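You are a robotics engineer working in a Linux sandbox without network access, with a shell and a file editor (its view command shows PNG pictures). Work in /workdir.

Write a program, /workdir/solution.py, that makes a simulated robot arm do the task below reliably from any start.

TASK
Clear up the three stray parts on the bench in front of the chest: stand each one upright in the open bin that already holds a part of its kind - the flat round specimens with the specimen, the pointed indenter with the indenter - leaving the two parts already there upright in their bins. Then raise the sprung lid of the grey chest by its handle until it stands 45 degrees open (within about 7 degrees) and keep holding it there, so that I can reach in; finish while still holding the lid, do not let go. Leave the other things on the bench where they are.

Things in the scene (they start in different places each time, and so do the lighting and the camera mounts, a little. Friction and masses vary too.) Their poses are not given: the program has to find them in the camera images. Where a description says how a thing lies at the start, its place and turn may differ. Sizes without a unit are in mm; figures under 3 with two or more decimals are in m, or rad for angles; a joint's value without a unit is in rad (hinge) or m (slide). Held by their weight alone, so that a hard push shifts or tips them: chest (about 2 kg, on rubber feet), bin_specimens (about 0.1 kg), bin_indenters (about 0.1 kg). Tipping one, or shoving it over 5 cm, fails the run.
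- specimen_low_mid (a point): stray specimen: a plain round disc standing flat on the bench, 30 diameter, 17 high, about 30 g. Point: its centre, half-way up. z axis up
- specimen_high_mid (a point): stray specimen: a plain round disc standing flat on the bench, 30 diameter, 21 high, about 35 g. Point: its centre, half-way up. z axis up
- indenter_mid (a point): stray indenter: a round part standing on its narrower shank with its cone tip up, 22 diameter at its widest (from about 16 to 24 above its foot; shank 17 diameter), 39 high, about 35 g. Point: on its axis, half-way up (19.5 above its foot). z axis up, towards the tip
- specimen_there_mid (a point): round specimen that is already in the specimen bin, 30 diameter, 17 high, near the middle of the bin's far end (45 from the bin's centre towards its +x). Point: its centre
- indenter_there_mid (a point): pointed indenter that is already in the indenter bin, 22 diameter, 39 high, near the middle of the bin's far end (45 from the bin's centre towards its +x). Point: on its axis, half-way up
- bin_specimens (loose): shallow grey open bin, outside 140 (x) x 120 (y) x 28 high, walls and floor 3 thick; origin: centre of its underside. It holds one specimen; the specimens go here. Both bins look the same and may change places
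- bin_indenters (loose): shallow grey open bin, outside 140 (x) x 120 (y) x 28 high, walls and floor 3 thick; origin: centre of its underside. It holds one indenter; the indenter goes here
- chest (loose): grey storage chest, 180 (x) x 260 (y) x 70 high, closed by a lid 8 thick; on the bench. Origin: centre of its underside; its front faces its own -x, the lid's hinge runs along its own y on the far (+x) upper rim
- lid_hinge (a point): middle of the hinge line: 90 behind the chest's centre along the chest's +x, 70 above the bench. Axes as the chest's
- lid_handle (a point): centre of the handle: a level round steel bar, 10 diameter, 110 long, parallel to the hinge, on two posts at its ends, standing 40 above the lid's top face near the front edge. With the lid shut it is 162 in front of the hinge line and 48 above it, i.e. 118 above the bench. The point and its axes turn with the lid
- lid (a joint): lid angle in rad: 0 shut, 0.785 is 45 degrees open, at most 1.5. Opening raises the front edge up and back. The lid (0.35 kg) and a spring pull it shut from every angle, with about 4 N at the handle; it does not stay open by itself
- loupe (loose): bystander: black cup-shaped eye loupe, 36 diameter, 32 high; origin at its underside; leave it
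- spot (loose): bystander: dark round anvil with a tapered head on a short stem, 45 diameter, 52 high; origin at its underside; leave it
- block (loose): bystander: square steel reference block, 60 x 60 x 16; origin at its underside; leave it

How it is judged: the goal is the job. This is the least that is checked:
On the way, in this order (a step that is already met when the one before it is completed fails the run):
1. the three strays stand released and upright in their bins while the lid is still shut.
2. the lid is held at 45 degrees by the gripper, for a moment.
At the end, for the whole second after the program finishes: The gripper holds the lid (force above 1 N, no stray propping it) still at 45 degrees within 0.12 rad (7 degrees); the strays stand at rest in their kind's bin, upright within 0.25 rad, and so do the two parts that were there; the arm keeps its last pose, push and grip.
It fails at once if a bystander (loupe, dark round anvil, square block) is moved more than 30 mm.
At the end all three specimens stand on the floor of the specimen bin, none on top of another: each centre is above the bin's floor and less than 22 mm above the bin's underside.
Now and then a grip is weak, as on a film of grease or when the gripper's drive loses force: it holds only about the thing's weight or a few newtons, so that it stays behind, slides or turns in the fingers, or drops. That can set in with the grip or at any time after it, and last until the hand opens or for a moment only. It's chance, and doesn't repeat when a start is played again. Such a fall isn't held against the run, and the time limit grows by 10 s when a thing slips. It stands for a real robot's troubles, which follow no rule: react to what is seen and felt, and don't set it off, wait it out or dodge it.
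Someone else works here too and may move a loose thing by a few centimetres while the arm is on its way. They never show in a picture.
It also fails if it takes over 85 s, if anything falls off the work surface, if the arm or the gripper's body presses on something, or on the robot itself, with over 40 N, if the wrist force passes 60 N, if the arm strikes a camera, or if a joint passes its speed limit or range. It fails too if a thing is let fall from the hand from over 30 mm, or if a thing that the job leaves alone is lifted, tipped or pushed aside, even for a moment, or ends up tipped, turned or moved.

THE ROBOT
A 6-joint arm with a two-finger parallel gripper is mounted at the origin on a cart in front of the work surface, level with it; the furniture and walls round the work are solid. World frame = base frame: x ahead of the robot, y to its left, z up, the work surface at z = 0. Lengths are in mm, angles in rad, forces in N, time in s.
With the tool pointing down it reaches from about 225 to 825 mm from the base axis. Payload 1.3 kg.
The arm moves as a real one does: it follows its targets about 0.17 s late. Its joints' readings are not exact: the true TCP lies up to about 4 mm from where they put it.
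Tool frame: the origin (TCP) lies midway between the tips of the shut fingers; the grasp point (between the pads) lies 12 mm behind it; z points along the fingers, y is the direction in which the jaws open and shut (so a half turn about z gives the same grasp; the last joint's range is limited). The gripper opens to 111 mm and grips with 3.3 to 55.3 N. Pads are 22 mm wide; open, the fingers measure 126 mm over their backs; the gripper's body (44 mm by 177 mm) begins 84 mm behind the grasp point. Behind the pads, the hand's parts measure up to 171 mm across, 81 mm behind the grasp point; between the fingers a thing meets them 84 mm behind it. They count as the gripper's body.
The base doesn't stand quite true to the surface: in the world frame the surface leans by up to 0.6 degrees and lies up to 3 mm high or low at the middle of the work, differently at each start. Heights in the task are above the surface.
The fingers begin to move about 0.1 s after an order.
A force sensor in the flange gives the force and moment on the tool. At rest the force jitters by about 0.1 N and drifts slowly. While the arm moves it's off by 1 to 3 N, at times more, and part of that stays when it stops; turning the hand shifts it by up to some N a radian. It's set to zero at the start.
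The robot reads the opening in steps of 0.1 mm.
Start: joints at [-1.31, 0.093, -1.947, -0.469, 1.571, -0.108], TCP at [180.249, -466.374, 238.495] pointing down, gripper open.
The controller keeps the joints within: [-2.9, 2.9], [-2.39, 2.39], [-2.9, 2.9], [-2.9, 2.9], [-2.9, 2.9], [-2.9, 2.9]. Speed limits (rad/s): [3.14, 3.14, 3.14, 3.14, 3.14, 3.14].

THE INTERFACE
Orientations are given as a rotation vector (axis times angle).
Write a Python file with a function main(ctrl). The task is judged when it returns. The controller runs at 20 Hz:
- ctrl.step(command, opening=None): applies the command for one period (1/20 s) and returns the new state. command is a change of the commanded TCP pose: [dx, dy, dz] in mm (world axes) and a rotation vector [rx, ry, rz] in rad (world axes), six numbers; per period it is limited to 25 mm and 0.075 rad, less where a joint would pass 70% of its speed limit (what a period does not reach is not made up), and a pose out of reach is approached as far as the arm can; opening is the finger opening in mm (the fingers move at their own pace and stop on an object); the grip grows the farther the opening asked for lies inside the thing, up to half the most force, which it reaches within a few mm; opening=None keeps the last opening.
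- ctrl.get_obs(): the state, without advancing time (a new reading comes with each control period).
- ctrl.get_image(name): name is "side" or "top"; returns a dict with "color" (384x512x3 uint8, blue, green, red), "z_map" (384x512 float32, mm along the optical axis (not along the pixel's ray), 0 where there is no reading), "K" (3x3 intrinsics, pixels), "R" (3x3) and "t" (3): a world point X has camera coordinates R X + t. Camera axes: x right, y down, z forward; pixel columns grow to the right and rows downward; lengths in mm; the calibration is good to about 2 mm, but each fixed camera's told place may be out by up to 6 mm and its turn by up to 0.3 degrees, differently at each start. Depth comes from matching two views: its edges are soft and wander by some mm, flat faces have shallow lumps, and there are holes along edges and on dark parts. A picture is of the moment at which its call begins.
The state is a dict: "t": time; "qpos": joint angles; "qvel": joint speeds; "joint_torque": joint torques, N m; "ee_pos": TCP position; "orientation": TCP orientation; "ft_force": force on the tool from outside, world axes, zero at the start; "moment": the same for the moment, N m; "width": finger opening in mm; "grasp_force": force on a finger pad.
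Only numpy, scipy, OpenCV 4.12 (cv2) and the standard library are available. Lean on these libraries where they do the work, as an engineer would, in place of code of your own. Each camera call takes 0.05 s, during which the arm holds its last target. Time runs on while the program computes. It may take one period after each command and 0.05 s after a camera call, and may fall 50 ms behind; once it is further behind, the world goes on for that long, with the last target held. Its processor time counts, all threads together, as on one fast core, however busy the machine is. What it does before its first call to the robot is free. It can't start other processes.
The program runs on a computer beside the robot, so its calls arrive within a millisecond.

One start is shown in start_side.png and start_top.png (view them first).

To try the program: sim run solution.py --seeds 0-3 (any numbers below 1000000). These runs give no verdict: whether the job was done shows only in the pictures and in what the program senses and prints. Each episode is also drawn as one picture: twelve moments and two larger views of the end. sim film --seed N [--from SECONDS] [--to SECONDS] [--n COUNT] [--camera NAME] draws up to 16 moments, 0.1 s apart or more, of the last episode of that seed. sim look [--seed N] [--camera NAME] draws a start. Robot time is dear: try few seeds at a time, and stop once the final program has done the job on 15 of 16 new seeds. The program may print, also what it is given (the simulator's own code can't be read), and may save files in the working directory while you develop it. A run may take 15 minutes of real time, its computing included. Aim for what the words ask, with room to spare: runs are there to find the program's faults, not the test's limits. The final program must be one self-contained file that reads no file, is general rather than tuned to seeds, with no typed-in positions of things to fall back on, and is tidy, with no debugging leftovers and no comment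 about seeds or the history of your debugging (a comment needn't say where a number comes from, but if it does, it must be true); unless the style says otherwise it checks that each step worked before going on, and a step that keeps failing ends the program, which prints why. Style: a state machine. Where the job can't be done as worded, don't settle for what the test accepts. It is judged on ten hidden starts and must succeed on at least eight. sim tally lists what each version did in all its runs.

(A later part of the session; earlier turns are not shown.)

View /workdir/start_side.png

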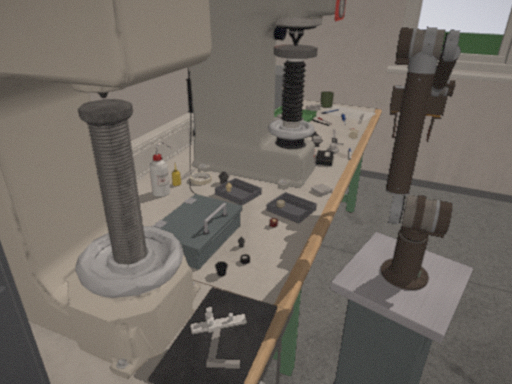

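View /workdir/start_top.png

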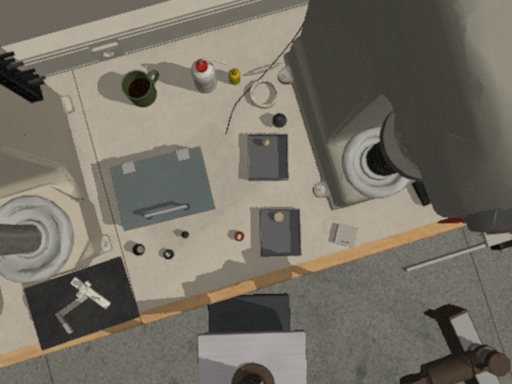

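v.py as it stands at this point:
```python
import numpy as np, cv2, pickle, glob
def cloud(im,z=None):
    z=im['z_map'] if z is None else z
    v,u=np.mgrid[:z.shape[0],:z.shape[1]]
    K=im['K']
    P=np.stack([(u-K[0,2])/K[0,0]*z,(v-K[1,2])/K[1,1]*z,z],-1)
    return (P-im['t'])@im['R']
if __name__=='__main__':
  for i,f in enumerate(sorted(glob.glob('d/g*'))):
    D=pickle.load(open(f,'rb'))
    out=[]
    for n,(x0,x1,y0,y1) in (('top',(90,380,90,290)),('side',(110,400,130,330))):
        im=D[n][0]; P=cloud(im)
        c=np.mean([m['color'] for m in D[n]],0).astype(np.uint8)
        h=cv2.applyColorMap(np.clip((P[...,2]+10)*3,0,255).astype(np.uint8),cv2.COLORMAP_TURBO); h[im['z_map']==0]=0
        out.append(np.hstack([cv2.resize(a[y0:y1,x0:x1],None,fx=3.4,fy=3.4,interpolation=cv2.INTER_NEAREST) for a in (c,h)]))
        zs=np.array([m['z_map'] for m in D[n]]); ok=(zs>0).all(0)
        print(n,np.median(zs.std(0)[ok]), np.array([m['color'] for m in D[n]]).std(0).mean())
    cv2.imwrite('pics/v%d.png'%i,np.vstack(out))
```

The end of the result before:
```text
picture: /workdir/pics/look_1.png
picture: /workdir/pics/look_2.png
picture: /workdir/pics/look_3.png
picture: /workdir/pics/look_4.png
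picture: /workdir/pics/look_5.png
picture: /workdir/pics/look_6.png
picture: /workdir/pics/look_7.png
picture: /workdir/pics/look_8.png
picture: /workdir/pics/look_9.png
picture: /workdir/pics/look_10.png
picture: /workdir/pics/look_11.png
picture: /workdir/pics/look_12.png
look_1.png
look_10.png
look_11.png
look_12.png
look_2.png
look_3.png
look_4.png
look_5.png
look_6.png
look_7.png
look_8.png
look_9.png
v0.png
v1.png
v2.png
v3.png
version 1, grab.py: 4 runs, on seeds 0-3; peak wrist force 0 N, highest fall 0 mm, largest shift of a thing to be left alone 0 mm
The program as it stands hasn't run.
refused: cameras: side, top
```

```bash
cd /workdir; python3 -c "
import cv2,numpy as np,pickle,glob
from v import *
I=[cv2.imread('pics/look_%d.png'%i) for i in range(1,13)];print(I[0].shape)
s=I[0].shape[1]/512
I=[cv2.resize(i,(1024,768),interpolation=cv2.INTER_CUBIC)[190:590,160:780] for i in I]
cv2.imwrite('pics/m.png',np.vstack([np.hstack(I[k:k+3]) for k in range(0,12,3)]))
D=pickle.load(open(sorted(glob.glob('d/g*'))[0],'rb'))
H=np.full((260,360),-100.)
for n in ('top','side'):
  for im in D[n]:
    P=cloud(im)[im['z_map']>0]
    r=((1100-P[:,0])/5).astype(int);c=((900-P[:,1])/5).astype(int);k=(r>=0)&(r<260)&(c>=0)&(c<360)
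    np.maximum.at(H,(r[k],c[k]),P[k,2])
h=cv2.resize(cv2.applyColorMap(np.clip((H+100)/4,0,255).astype(np.uint8),cv2.COLORMAP_TURBO),None,fx=4,fy=4,interpolation=0)
for x in range(-200,1100,100):
  r=int((1100-x)*.8);cv2.line(h,(0,r),(1440,r),(90,90,90));cv2.putText(h,str(x),(0,r),0,.5,(255,255,255))
for y in range(-800,900,100):
  c=int((900-y)*.8);cv2.line(h,(c,0),(c,1040),(90,90,90));cv2.putText(h,str(y),(c,15),0,.5,(255,255,255))
cv2.imwrite('pics/h.png',h)
"
```

View /workdir/pics/m.png

View /workdir/pics/h.png

```text
(384, 512, 3)
```

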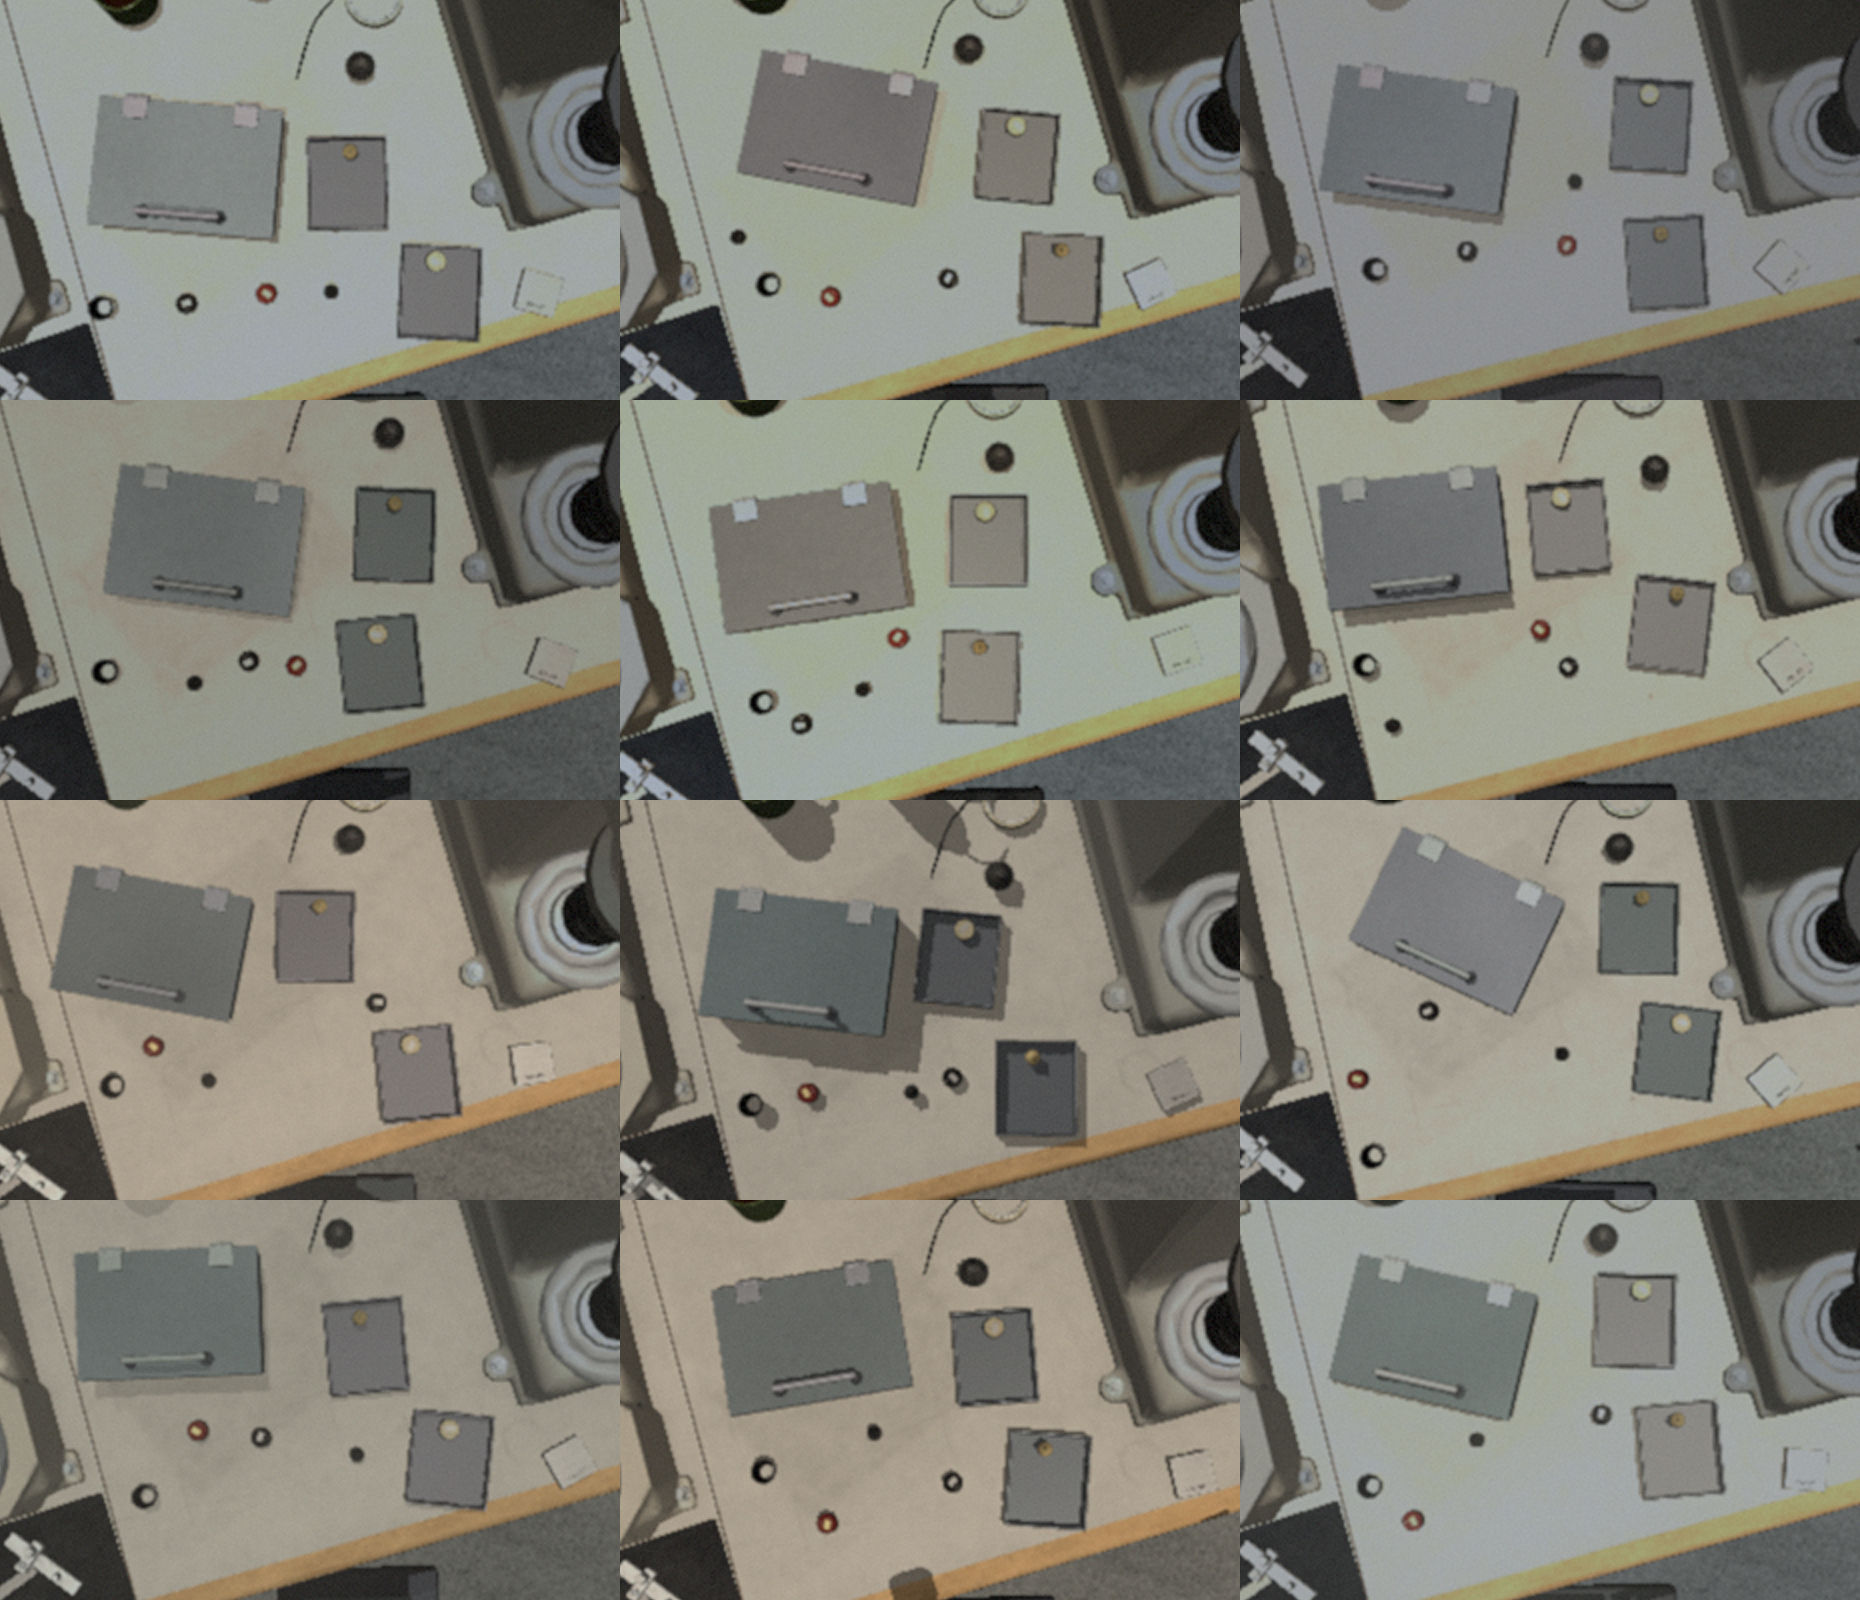

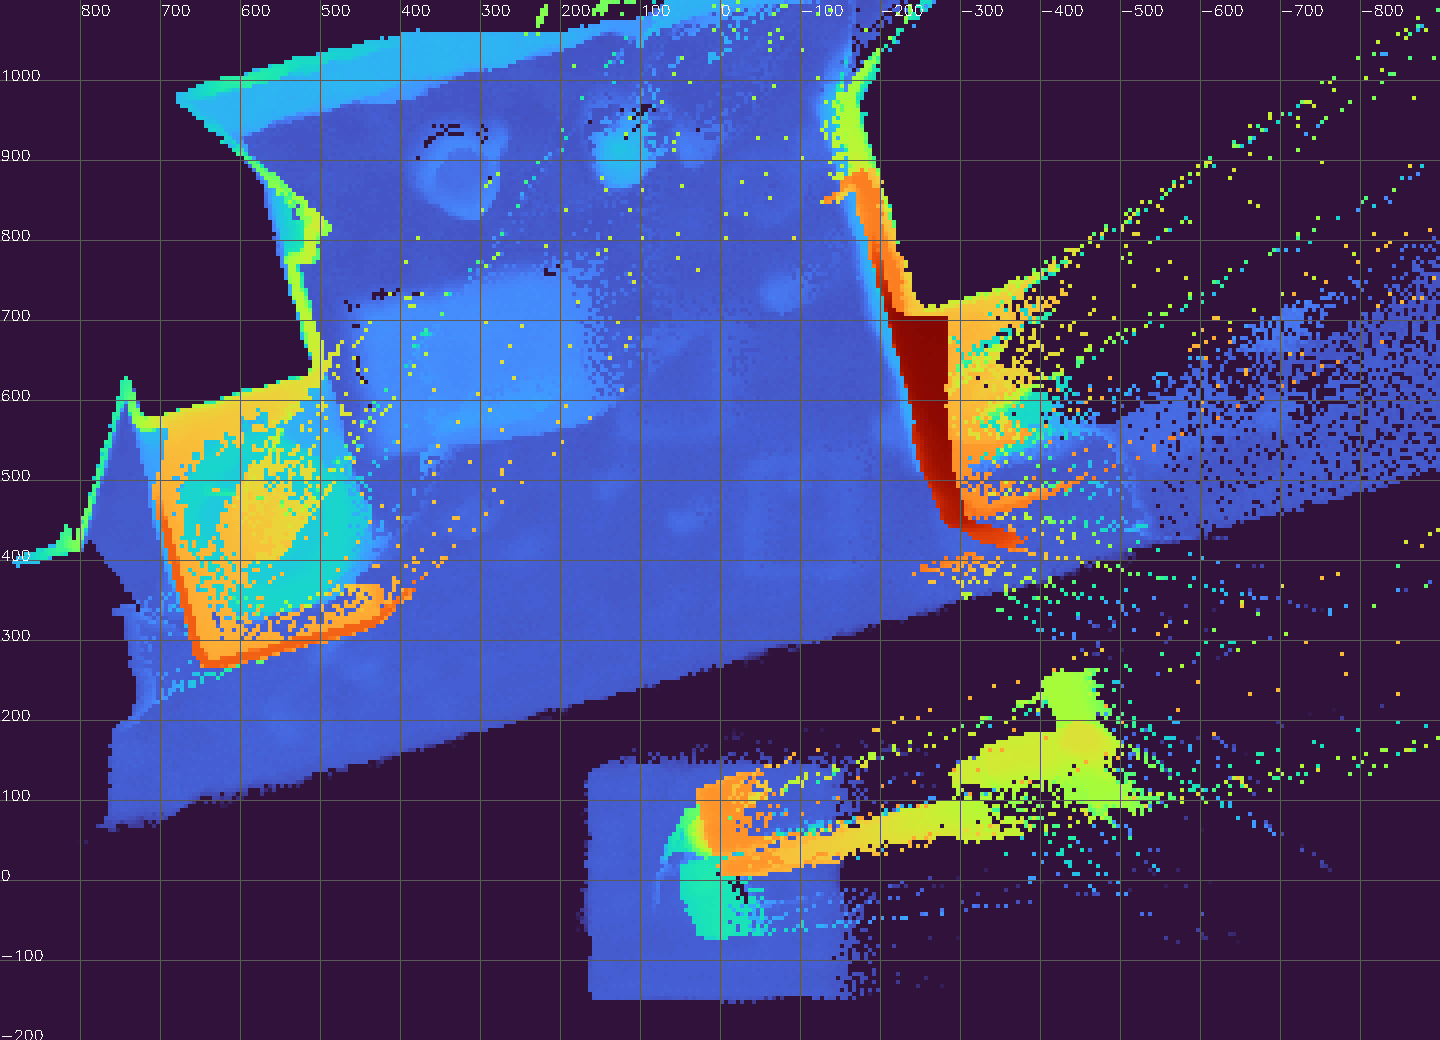

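```bash
cd /workdir; cat > probe.py <<'E'
import numpy as np, time, pickle, os
from scipy.spatial.transform import Rotation as Rot
def down(yaw): # yaw: direction of jaw axis
    y=np.array([np.cos(yaw),np.sin(yaw),0]);z=np.array([0,0,-1.]);return Rot.from_matrix(np.c_[np.cross(y,z),y,z])
def main(ctrl):
    o=ctrl.get_obs(); L=[]; I=[]
    S=dict(p=o['ee_pos'].copy(),r=Rot.from_rotvec(o['orientation']))
    def step(p,r,op=None):
        o=ctrl.step(np.r_[p-S['p'],(r*S['r'].inv()).as_rotvec()],op);S['p']=p;S['r']=r
        L.append(dict(o,cp=p,cr=r.as_rotvec(),op=op));return o
    def move(p,r,op=None,v=15,hold=10):
        p=np.array(p,float);p0=S['p'];r0=S['r'];w=(r*r0.inv()).as_rotvec()
        n=int(max(np.linalg.norm(p-p0)/v,np.linalg.norm(w)/.06)*1.5)+2
        for i in range(1,n+1):
            s=i/n;s=s*s*(3-2*s);step(p0+s*(p-p0),Rot.from_rotvec(w*s)*r0,op)
        for i in range(hold):o=step(p,r,op)
    def snap(): I.append(dict(obs=ctrl.get_obs(),top=ctrl.get_image('top'),side=ctrl.get_image('side')))
    snap()
    print(S['r'].as_matrix())
    move([330,0,200],down(-np.pi/2));snap()
    move([350,120,100],down(-np.pi/2),60);snap()
    move([350,120,100],down(-0.6),60);snap()
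    move([350,120,40],down(-0.6),60);snap()
    move([350,120,40],down(-0.6),0,hold=20);snap()
    move([350,120,14],down(-0.6),0)
    f0=L[-1]['ft_force']
    for i in range(60):
        o=step(S['p']-[0,0,.5],S['r'])
        if o['ft_force'][2]-f0[2]>10:break
    for i in range(8):step(S['p'],S['r'])
    snap()
    move([350,120,180],down(-0.6),111,hold=15);snap()
    move([520,200,180],down(0),40);snap()
    pickle.dump((L,I),open('d/probe.pkl','wb'))
E
sim run probe.py --seeds 0; python3 -c "
import pickle,numpy as np,cv2
from scipy.spatial.transform import Rotation as Rot
np.set_printoptions(precision=2,suppress=True,linewidth=200)
L,I=pickle.load(open('d/probe.pkl','rb'))
for i,l in enumerate(L):
  if i%4==0 or (l['ee_pos'][2]<8): print(round(l['t'],2),l['ee_pos'],l['ee_pos']-l['cp'],(Rot.from_rotvec(l['orientation'])*Rot.from_rotvec(l['cr']).inv()).as_rotvec()*100,l['qpos'],l['ft_force'],round(l['width'],1),round(l['grasp_force'],1))
T=[np.hstack([cv2.resize(i['side']['color'][100:350,140:390],None,fx=2,fy=2,interpolation=2),cv2.resize(i['top']['color'][100:350,80:330],None,fx=2,fy=2,interpolation=2)]) for i in I[1:]]
cv2.imwrite('pics/m.png',np.vstack([np.hstack(T[k:k+2]) for k in range(0,8,2)]))
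"
```

View /workdir/pics/m.png

```text
seed 0: ran (16.1 s)
  peaks (forces smoothed over 0.04 s; joint_speed as a share of its limit): {'wrist_N': 24.74, 'joint_speed': 0.43}
  printed:
    [[ 3.61072538e-01 -9.32532649e-01 -3.07924064e-03]
     [-9.32481474e-01 -3.61085056e-01  9.79199743e-03]
     [-1.02432251e-02 -6.64286507e-04 -9.99947316e-01]]
seed 0 drawn, picture: /workdir/pics/film_5_0.png
1 run
0.15 [ 179.83 -464.1   236.87] [-0.18 -0.65  0.16] [-0.03  0.   -0.15] [-1.31  0.09 -1.95 -0.46  1.57 -0.11] [-0.06  0.1  -0.08] 111.1 0.0
0.35 [ 180.01 -464.45  239.69] [ -4.03 -13.44   3.96] [-0.78 -0.13 -2.92] [-1.31  0.09 -1.95 -0.46  1.57 -0.11] [-0.02  0.48  0.11] 111.1 0.0
0.55 [ 184.68 -449.67  238.63] [ -8.   -25.35   5.02] [-0.97 -0.49 -6.08] [-1.29  0.06 -1.98 -0.47  1.57 -0.13] [-0.47 -0.21 -1.08] 111.1 0.0
0.75 [ 193.86 -420.35  235.78] [-11.15 -34.14   5.19] [-1.1   0.07 -8.24] [-1.25  0.01 -2.05 -0.49  1.57 -0.17] [-2.38 -1.08  0.66] 111.1 0.0
0.95 [ 207.29 -380.79  233.04] [-12.81 -41.23   6.14] [ -1.12  -0.08 -10.04] [-1.19 -0.06 -2.13 -0.49  1.57 -0.21] [-1.99 -1.2  -0.58] 111.1 0.0
1.15 [ 223.01 -333.34  229.6 ] [-14.04 -46.13   6.85] [ -1.15  -0.21 -11.29] [-1.11 -0.14 -2.21 -0.5   1.57 -0.26] [-1.63 -0.31 -0.23] 111.1 0.0
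1.35 [ 241.01 -281.54  226.36] [-13.9  -49.53   7.98] [ -1.52  -0.68 -11.94] [-1.01 -0.23 -2.28 -0.5   1.57 -0.29] [-3.24  0.1  -1.38] 111.1 0.0
1.55 [ 259.3  -226.54  222.12] [-13.48 -49.75   8.12] [ -1.47  -0.97 -11.96] [-0.87 -0.3  -2.35 -0.49  1.57 -0.3 ] [-3.67 -0.06 -0.01] 111.1 0.0
1.75 [ 277.3  -172.    217.77] [-12.43 -47.56   7.91] [ -1.32  -1.25 -11.22] [-0.72 -0.35 -2.39 -0.48  1.57 -0.28] [-4.17 -0.22 -0.74] 111.1 0.0
1.95 [ 293.94 -118.82  212.84] [-10.88 -41.04   6.67] [-0.28 -1.37 -9.99] [-0.56 -0.37 -2.42 -0.49  1.58 -0.26] [-3.54 -1.32 -0.69] 111.1 0.0
2.15 [309.07 -71.04 210.94] [ -8.08 -31.35   7.8 ] [ 0.08 -2.07 -7.55] [-0.4  -0.37 -2.43 -0.5   1.58 -0.22] [-6.05 -1.31 -0.51] 111.1 0.0
2.35 [319.27 -35.48 208.19] [ -6.52 -22.49   7.16] [-0.37 -1.96 -4.87] [-0.28 -0.35 -2.43 -0.52  1.57 -0.2 ] [-5.46 -2.48 -0.38] 111.1 0.0
2.55 [325.08  -9.   204.11] [-4.74 -8.46  4.06] [ 0.62 -1.66 -1.8 ] [-0.2  -0.33 -2.43 -0.54  1.58 -0.18] [-5.93 -2.51 -0.37] 111.1 0.0
2.75 [327.79  -1.31 201.33] [-2.21 -1.31  1.33] [ 0.26 -1.07  0.1 ] [-0.17 -0.31 -2.42 -0.55  1.58 -0.17] [-6.21 -2.44 -0.41] 111.1 0.0
2.95 [329.66  -1.63 201.5 ] [-0.34 -1.63  1.5 ] [ 0.07 -1.02  0.09] [-0.17 -0.31 -2.42 -0.55  1.57 -0.17] [-5.98 -2.49 -0.17] 111.1 0.0
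3.25 [330.29  -1.95 201.61] [ 0.09 -3.14  2.61] [-0.03 -1.    0.04] [-0.17 -0.31 -2.42 -0.55  1.57 -0.17] [-5.79 -2.65 -0.11] 111.1 0.0
3.45 [334.95  -1.65 200.74] [  0.78 -26.69  21.61] [-1.25 -1.93 -0.92] [-0.16 -0.29 -2.42 -0.58  1.56 -0.15] [-6.11 -2.63  1.45] 93.9 0.0
3.65 [341.    25.74 178.02] [  0.11 -39.55  32.43] [-0.87 -1.99 -1.24] [-0.08 -0.22 -2.46 -0.68  1.56 -0.07] [-6.42 -2.74 -0.14] 63.8 0.0
3.85 [348.51  66.02 144.78] [  1.31 -37.17  30.78] [-0.45 -1.88 -1.19] [ 0.04 -0.09 -2.5  -0.85  1.57  0.05] [-5.23 -2.87  0.17] 60.1 0.0
4.05 [352.98 103.95 116.17] [  2.98 -16.05  16.17] [ 0.33 -1.62 -0.45] [ 0.14  0.03 -2.51 -0.99  1.57  0.14] [-5.49 -2.75 -0.49] 60.0 0.0
4.25 [353.26 117.46 104.99] [ 3.26 -2.54  4.99] [ 0.43 -1.46 -0.16] [ 0.18  0.08 -2.52 -1.04  1.57  0.18] [-5.67 -2.07  0.13] 60.0 0.0
4.45 [351.66 117.88 102.74] [ 1.66 -2.12  2.74] [ 0.11 -1.26 -0.16] [ 0.18  0.08 -2.52 -1.05  1.57  0.18] [-5.71 -2.45 -0.31] 60.0 0.0
4.75 [350.69 117.69 101.97] [ 0.69 -2.31  1.97] [-0.01 -1.09 -1.75] [ 0.18  0.09 -2.53 -1.05  1.57  0.18] [-5.74 -2.87  0.37] 60.0 0.0
4.95 [350.5  117.65 101.82] [ 0.5  -2.35  1.82] [ 0.02 -1.05 -9.13] [ 0.18  0.09 -2.53 -1.05  1.57  0.14] [-5.62 -2.49 -0.17] 60.0 0.0
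5.15 [350.44 117.65 101.79] [ 0.44 -2.35  1.79] [  0.05  -1.06 -15.17] [ 0.18  0.09 -2.53 -1.05  1.57  0.01] [-7.21 -3.68 -0.57] 60.0 0.0
5.35 [350.31 118.07 101.76] [ 0.31 -1.93  1.76] [  0.26  -1.   -17.8 ] [ 0.18  0.09 -2.53 -1.05  1.57 -0.18] [-6.22 -4.18  0.88] 60.0 0.0
5.55 [350.23 118.55 101.76] [ 0.23 -1.45  1.76] [  0.46  -0.95 -16.58] [ 0.18  0.09 -2.53 -1.05  1.57 -0.41] [-6.52 -5.44  0.97] 60.0 0.0
5.75 [350.16 118.95 101.76] [ 0.16 -1.05  1.76] [  0.61  -0.91 -11.9 ] [ 0.18  0.09 -2.53 -1.05  1.57 -0.61] [-6.23 -7.15  0.12] 60.0 0.0
5.95 [350.11 119.21 101.77] [ 0.11 -0.79  1.77] [ 0.69 -0.91 -4.16] [ 0.18  0.09 -2.53 -1.05  1.58 -0.75] [-5.56 -7.76  0.06] 60.0 0.0
6.15 [349.74 119.01 101.43] [-0.26 -0.99  1.43] [ 0.72 -0.72  0.22] [ 0.18  0.09 -2.53 -1.05  1.58 -0.79] [-5.92 -7.8  -0.3 ] 60.0 0.0
6.35 [349.73 118.07 101.21] [-0.27 -1.93  1.21] [ 0.75 -0.56  0.28] [ 0.18  0.09 -2.53 -1.05  1.58 -0.8 ] [-5.98 -7.46  0.16] 60.0 0.0
6.65 [349.74 117.45 101.04] [-0.26 -2.55 10.42] [ 0.76 -0.46  0.09] [ 0.17  0.09 -2.53 -1.05  1.58 -0.8 ] [-6.36 -7.7  -0.13] 60.0 0.0
6.85 [353.01 117.81  83.72] [ 3.01 -2.19 34.35] [ 0.77 -1.12  0.07] [ 0.17  0.16 -2.55 -1.15  1.58 -0.8 ] [-5.36 -7.8   1.33] 60.0 0.0
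7.05 [351.67 117.42  50.36] [ 1.67 -2.58 10.36] [ 0.64 -0.46  0.04] [ 0.17  0.29 -2.58 -1.31  1.58 -0.8 ] [-6.25 -8.18 -0.18] 60.0 0.0
7.25 [351.66 117.55  43.15] [ 1.66 -2.45  3.15] [ 0.74 -0.76 -0.01] [ 0.17  0.33 -2.59 -1.36  1.58 -0.8 ] [-6.25 -7.6  -0.43] 60.0 0.0
7.45 [350.99 117.57  42.21] [ 0.99 -2.43  2.21] [ 0.79 -0.74 -0.05] [ 0.17  0.33 -2.59 -1.36  1.58 -0.8 ] [-5.85 -7.85  0.12] 60.0 0.0
7.75 [350.55 117.55  41.83] [ 0.55 -2.45  1.83] [ 0.8  -0.65 -0.07] [ 0.17  0.33 -2.6  -1.37  1.58 -0.8 ] [-5.99 -7.51 -0.24] 50.2 0.0
7.95 [350.47 117.55  41.76] [ 0.47 -2.45  1.76] [ 0.8  -0.64 -0.08] [ 0.17  0.33 -2.6  -1.37  1.58 -0.8 ] [-5.65 -7.44 -0.07] 19.2 0.0
8.15 [350.45 117.55  41.74] [ 0.45 -2.45  1.74] [ 0.8  -0.63 -0.08] [ 0.17  0.33 -2.6  -1.37  1.58 -0.8 ] [-5.75 -7.29  0.12] 0.5 0.0
8.35 [350.44 117.55  41.74] [ 0.44 -2.45  1.74] [ 0.81 -0.63 -0.08] [ 0.17  0.33 -2.6  -1.37  1.58 -0.8 ] [-5.93 -7.66  0.36] 0.5 0.0
8.55 [350.44 117.55  41.74] [ 0.44 -2.45  1.74] [ 0.8  -0.63 -0.08] [ 0.17  0.33 -2.6  -1.37  1.58 -0.8 ] [-6.03 -7.52 -0.13] 0.5 0.0
8.85 [350.91 117.66  41.61] [ 0.91 -2.34 14.61] [ 0.81 -0.82 -0.06] [ 0.17  0.34 -2.6  -1.37  1.58 -0.8 ] [-6.06 -7.48  0.27] 0.5 0.0
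9.05 [350.27 117.48  23.3 ] [ 0.27 -2.52  9.3 ] [ 0.75 -0.44 -0.08] [ 0.17  0.42 -2.61 -1.46  1.58 -0.8 ] [-6.82 -8.27 -0.61] 0.5 0.0
9.25 [350.45 117.54  16.44] [ 0.45 -2.46  2.44] [ 0.78 -0.59 -0.07] [ 0.17  0.45 -2.61 -1.5   1.58 -0.8 ] [-6.34 -7.68  0.39] 0.5 0.0
9.45 [350.56 117.63  15.94] [ 0.56 -2.37  1.94] [ 0.82 -0.68 -0.07] [ 0.17  0.45 -2.61 -1.5   1.58 -0.8 ] [-6.17 -7.65  0.11] 0.5 0.0
9.65 [350.54 117.63  15.28] [ 0.54 -2.37  3.28] [ 0.82 -0.68 -0.07] [ 0.17  0.46 -2.61 -1.51  1.58 -0.8 ] [-6.25 -8.18  0.48] 0.5 0.0
9.85 [350.46 117.62  13.38] [ 0.46 -2.38  3.38] [ 0.81 -0.64 -0.07] [ 0.17  0.47 -2.61 -1.52  1.58 -0.8 ] [-5.95 -7.71  0.62] 0.5 0.0
10.05 [350.43 117.62  11.37] [ 0.43 -2.38  3.37] [ 0.81 -0.63 -0.07] [ 0.17  0.48 -2.61 -1.53  1.58 -0.8 ] [-6.48 -7.65  0.02] 0.5 0.0
10.25 [350.44 117.61   9.37] [ 0.44 -2.39  3.37] [ 0.81 -0.63 -0.07] [ 0.17  0.49 -2.61 -1.54  1.58 -0.8 ] [-6.6  -7.68  0.46] 0.5 0.0
10.4 [350.44 117.62   7.88] [ 0.44 -2.38  3.38] [ 0.81 -0.63 -0.07] [ 0.17  0.49 -2.62 -1.55  1.58 -0.8 ] [-6.36 -7.5   0.23] 0.5 0.0
10.45 [350.44 117.62   7.38] [ 0.44 -2.38  3.38] [ 0.81 -0.63 -0.07] [ 0.17  0.5  -2.62 -1.55  1.58 -0.8 ] [-6.27 -7.37 -0.06] 0.5 0.0
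10.5 [350.44 117.62   6.88] [ 0.44 -2.38  3.38] [ 0.81 -0.63 -0.07] [ 0.17  0.5  -2.62 -1.55  1.58 -0.8 ] [-6.12 -7.43  0.44] 0.5 0.0
10.55 [350.44 117.61   6.38] [ 0.44 -2.39  3.38] [ 0.81 -0.63 -0.07] [ 0.17  0.5  -2.62 -1.55  1.58 -0.8 ] [-6.07 -7.44  0.25] 0.5 0.0
10.6 [350.44 117.62   5.88] [ 0.44 -2.38  3.38] [ 0.81 -0.63 -0.07] [ 0.17  0.5  -2.62 -1.56  1.58 -0.8 ] [-5.81 -7.59  0.59] 0.5 0.0
10.65 [350.44 117.62   5.38] [ 0.44 -2.38  3.38] [ 0.81 -0.63 -0.07] [ 0.17  0.51 -2.62 -1.56  1.58 -0.8 ] [-5.97 -7.69  0.5 ] 0.5 0.0
10.7 [350.44 117.62   4.88] [ 0.44 -2.38  3.38] [ 0.81 -0.63 -0.07] [ 0.17  0.51 -2.62 -1.56  1.58 -0.8 ] [-5.78 -7.66  0.39] 0.5 0.0
10.75 [350.45 117.62   4.38] [ 0.45 -2.38  3.38] [ 0.81 -0.64 -0.09] [ 0.17  0.51 -2.62 -1.56  1.58 -0.8 ] [-6.84 -7.66  1.07] 0.5 0.7
10.8 [350.46 117.61   4.35] [ 0.46 -2.39  3.85] [ 0.81 -0.81 -0.2 ] [ 0.17  0.51 -2.62 -1.57  1.58 -0.79] [-9.53 -8.2   6.81] 0.5 3.3
10.85 [350.48 117.62   4.3 ] [ 0.48 -2.38  4.3 ] [ 0.83 -0.95 -0.2 ] [ 0.17  0.51 -2.62 -1.57  1.58 -0.79] [-12.67  -8.64  13.63] 0.5 6.9
10.9 [350.49 117.61   4.29] [ 0.49 -2.39  4.29] [ 0.84 -1.11 -0.19] [ 0.17  0.51 -2.62 -1.58  1.58 -0.79] [-13.65  -8.71  16.82] 0.5 8.2
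10.95 [350.49 117.62   4.27] [ 0.49 -2.38  4.27] [ 0.85 -1.24 -0.19] [ 0.17  0.52 -2.62 -1.58  1.58 -0.79] [-14.93  -9.06  19.24] 0.5 9.5
11.0 [350.5  117.62   4.26] [ 0.5  -2.38  4.26] [ 0.87 -1.32 -0.19] [ 0.17  0.52 -2.62 -1.58  1.58 -0.79] [-15.43  -9.13  20.71] 0.5 10.4
11.05 [350.5  117.61   4.26] [ 0.5  -2.39  4.26] [ 0.87 -1.37 -0.18] [ 0.17  0.52 -2.62 -1.58  1.58 -0.79] [-16.07  -9.21  21.89] 0.5 10.9
11.1 [350.5  117.61   4.26] [ 0.5  -2.39  4.26] [ 0.87 -1.4  -0.19] [ 0.17  0.52 -2.62 -1.58  1.58 -0.79] [-16.3   -9.63  22.37] 0.5 11.1
11.15 [350.51 117.62   4.26] [ 0.51 -2.38  4.26] [ 0.88 -1.41 -0.19] [ 0.17  0.52 -2.62 -1.58  1.58 -0.79] [-16.43  -9.3   22.13] 0.5 11.2
11.2 [350.5  117.61   4.25] [ 0.5  -2.39  4.25] [ 0.88 -1.42 -0.19] [ 0.17  0.52 -2.62 -1.58  1.58 -0.79] [-16.31  -9.35  22.49] 0.5 11.2
11.25 [350.5  117.61   4.25] [ 0.5  -2.39  4.25] [ 0.88 -1.43 -0.19] [ 0.17  0.52 -2.62 -1.58  1.58 -0.79] [-16.45  -9.48  22.38] 0.5 11.2
11.4 [350.5  117.62   4.25] [ 0.5  -2.38  2.95] [ 0.88 -1.43 -0.19] [ 0.17  0.52 -2.62 -1.58  1.58 -0.79] [-16.69  -9.49  22.86] 0.5 11.2
11.45 [350.5  117.61   4.25] [ 0.5  -2.39 -0.79] [ 0.88 -1.43 -0.19] [ 0.17  0.52 -2.62 -1.58  1.58 -0.79] [-16.74  -9.24  22.49] 0.5 11.2
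11.5 [351.83 116.65   4.36] [ 1.83 -3.35 -6.57] [ 0.44 -1.63 -0.18] [ 0.17  0.52 -2.62 -1.58  1.57 -0.8 ] [-6.16 -7.88  8.67] 3.9 4.8
11.55 [352.99 114.85   4.5 ] [  2.99  -5.15 -14.22] [-0.16 -1.2  -0.42] [ 0.17  0.51 -2.61 -1.57  1.57 -0.8 ] [-3.59 -7.39 -0.19] 10.3 0.0
11.6 [347.55 113.93   5.14] [ -2.45  -6.07 -22.99] [ 0.45  0.4  -0.96] [ 0.17  0.5  -2.62 -1.54  1.58 -0.79] [-9.15 -8.16 -0.91] 17.7 0.0
11.75 [346.68 112.2   24.37] [ -3.32  -7.8  -38.99] [-0.2   0.83 -1.03] [ 0.17  0.4  -2.61 -1.43  1.57 -0.8 ] [-6.45 -8.73 -1.13] 41.3 0.0
11.95 [347.8  112.77  69.28] [ -2.2   -7.23 -47.36] [-0.01  0.71 -1.03] [ 0.17  0.2  -2.57 -1.19  1.57 -0.8 ] [-4.85 -8.29 -1.17] 73.0 0.0
12.15 [348.63 112.93 119.8 ] [ -1.37  -7.07 -41.48] [ 0.02  0.55 -1.02] [ 0.17  0.01 -2.49 -0.93  1.57 -0.8 ] [-5.26 -7.83 -0.48] 104.7 0.0
12.35 [348.74 113.12 159.42] [ -1.26  -6.88 -20.58] [ 0.04  0.38 -0.98] [ 0.17 -0.1  -2.42 -0.75  1.57 -0.8 ] [-5.76 -7.2  -0.17] 110.9 0.0
12.55 [348.15 113.62 174.07] [-1.85 -6.38 -5.93] [ 0.19  0.47 -0.91] [ 0.17 -0.14 -2.39 -0.68  1.57 -0.8 ] [-6.33 -7.31  0.01] 111.0 0.0
12.75 [349.75 115.02 179.1 ] [-0.25 -4.98 -0.9 ] [ 0.48 -0.15 -0.72] [ 0.17 -0.14 -2.39 -0.67  1.58 -0.8 ] [-6.74 -7.74  0.01] 111.0 0.0
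12.95 [350.19 116.7  180.92] [ 0.19 -3.3   0.92] [ 0.68 -0.48 -0.29] [ 0.17 -0.15 -2.38 -0.67  1.58 -0.8 ] [-6.45 -8.06 -0.38] 111.0 0.0
13.25 [350.32 117.61 181.63] [-0.91 -2.97  1.63] [ 0.78 -0.61 -0.5 ] [ 0.17 -0.15 -2.38 -0.67  1.58 -0.8 ] [-6.25 -7.96 -0.2 ] 111.0 0.0
13.45 [356.25 120.51 183.64] [-20.32 -11.99   3.64] [ 0.75 -0.9  -7.  ] [ 0.18 -0.13 -2.37 -0.67  1.58 -0.81] [-7.28 -7.36  0.8 ] 93.8 0.0
13.65 [385.59 134.03 183.7 ] [-36.71 -19.99   3.7 ] [  0.74  -0.66 -12.77] [ 0.2  -0.05 -2.29 -0.68  1.58 -0.9 ] [-7.22 -8.4  -0.62] 62.3 0.0
13.85 [432.76 155.77 184.91] [-39.35 -21.69   4.91] [  0.97  -0.96 -14.24] [ 0.23  0.07 -2.16 -0.68  1.58 -1.03] [-6.3  -9.02  0.49] 40.8 0.0
14.05 [479.83 178.04 184.69] [-29.84 -17.1    4.69] [  1.    -0.76 -10.92] [ 0.25  0.19 -2.02 -0.65  1.58 -1.18] [-5.3  -8.96 -0.13] 40.0 0.0
14.25 [511.73 193.31 184.25] [-8.27 -6.69  4.25] [ 1.01 -0.67 -3.34] [ 0.26  0.27 -1.92 -0.63  1.58 -1.28] [-3.63 -9.99 -0.25] 40.0 0.0
14.45 [519.48 197.26 182.9 ] [-0.52 -2.74  2.9 ] [ 1.   -0.32 -0.35] [ 0.26  0.29 -1.89 -0.62  1.58 -1.3 ] [ -4.44 -10.39  -0.21] 40.0 0.0
14.65 [520.26 197.61 182.15] [ 0.26 -2.39  2.15] [ 1.01 -0.16 -0.06] [ 0.26  0.29 -1.89 -0.62  1.58 -1.31] [ -4.44 -10.47  -0.22] 40.0 0.0
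```

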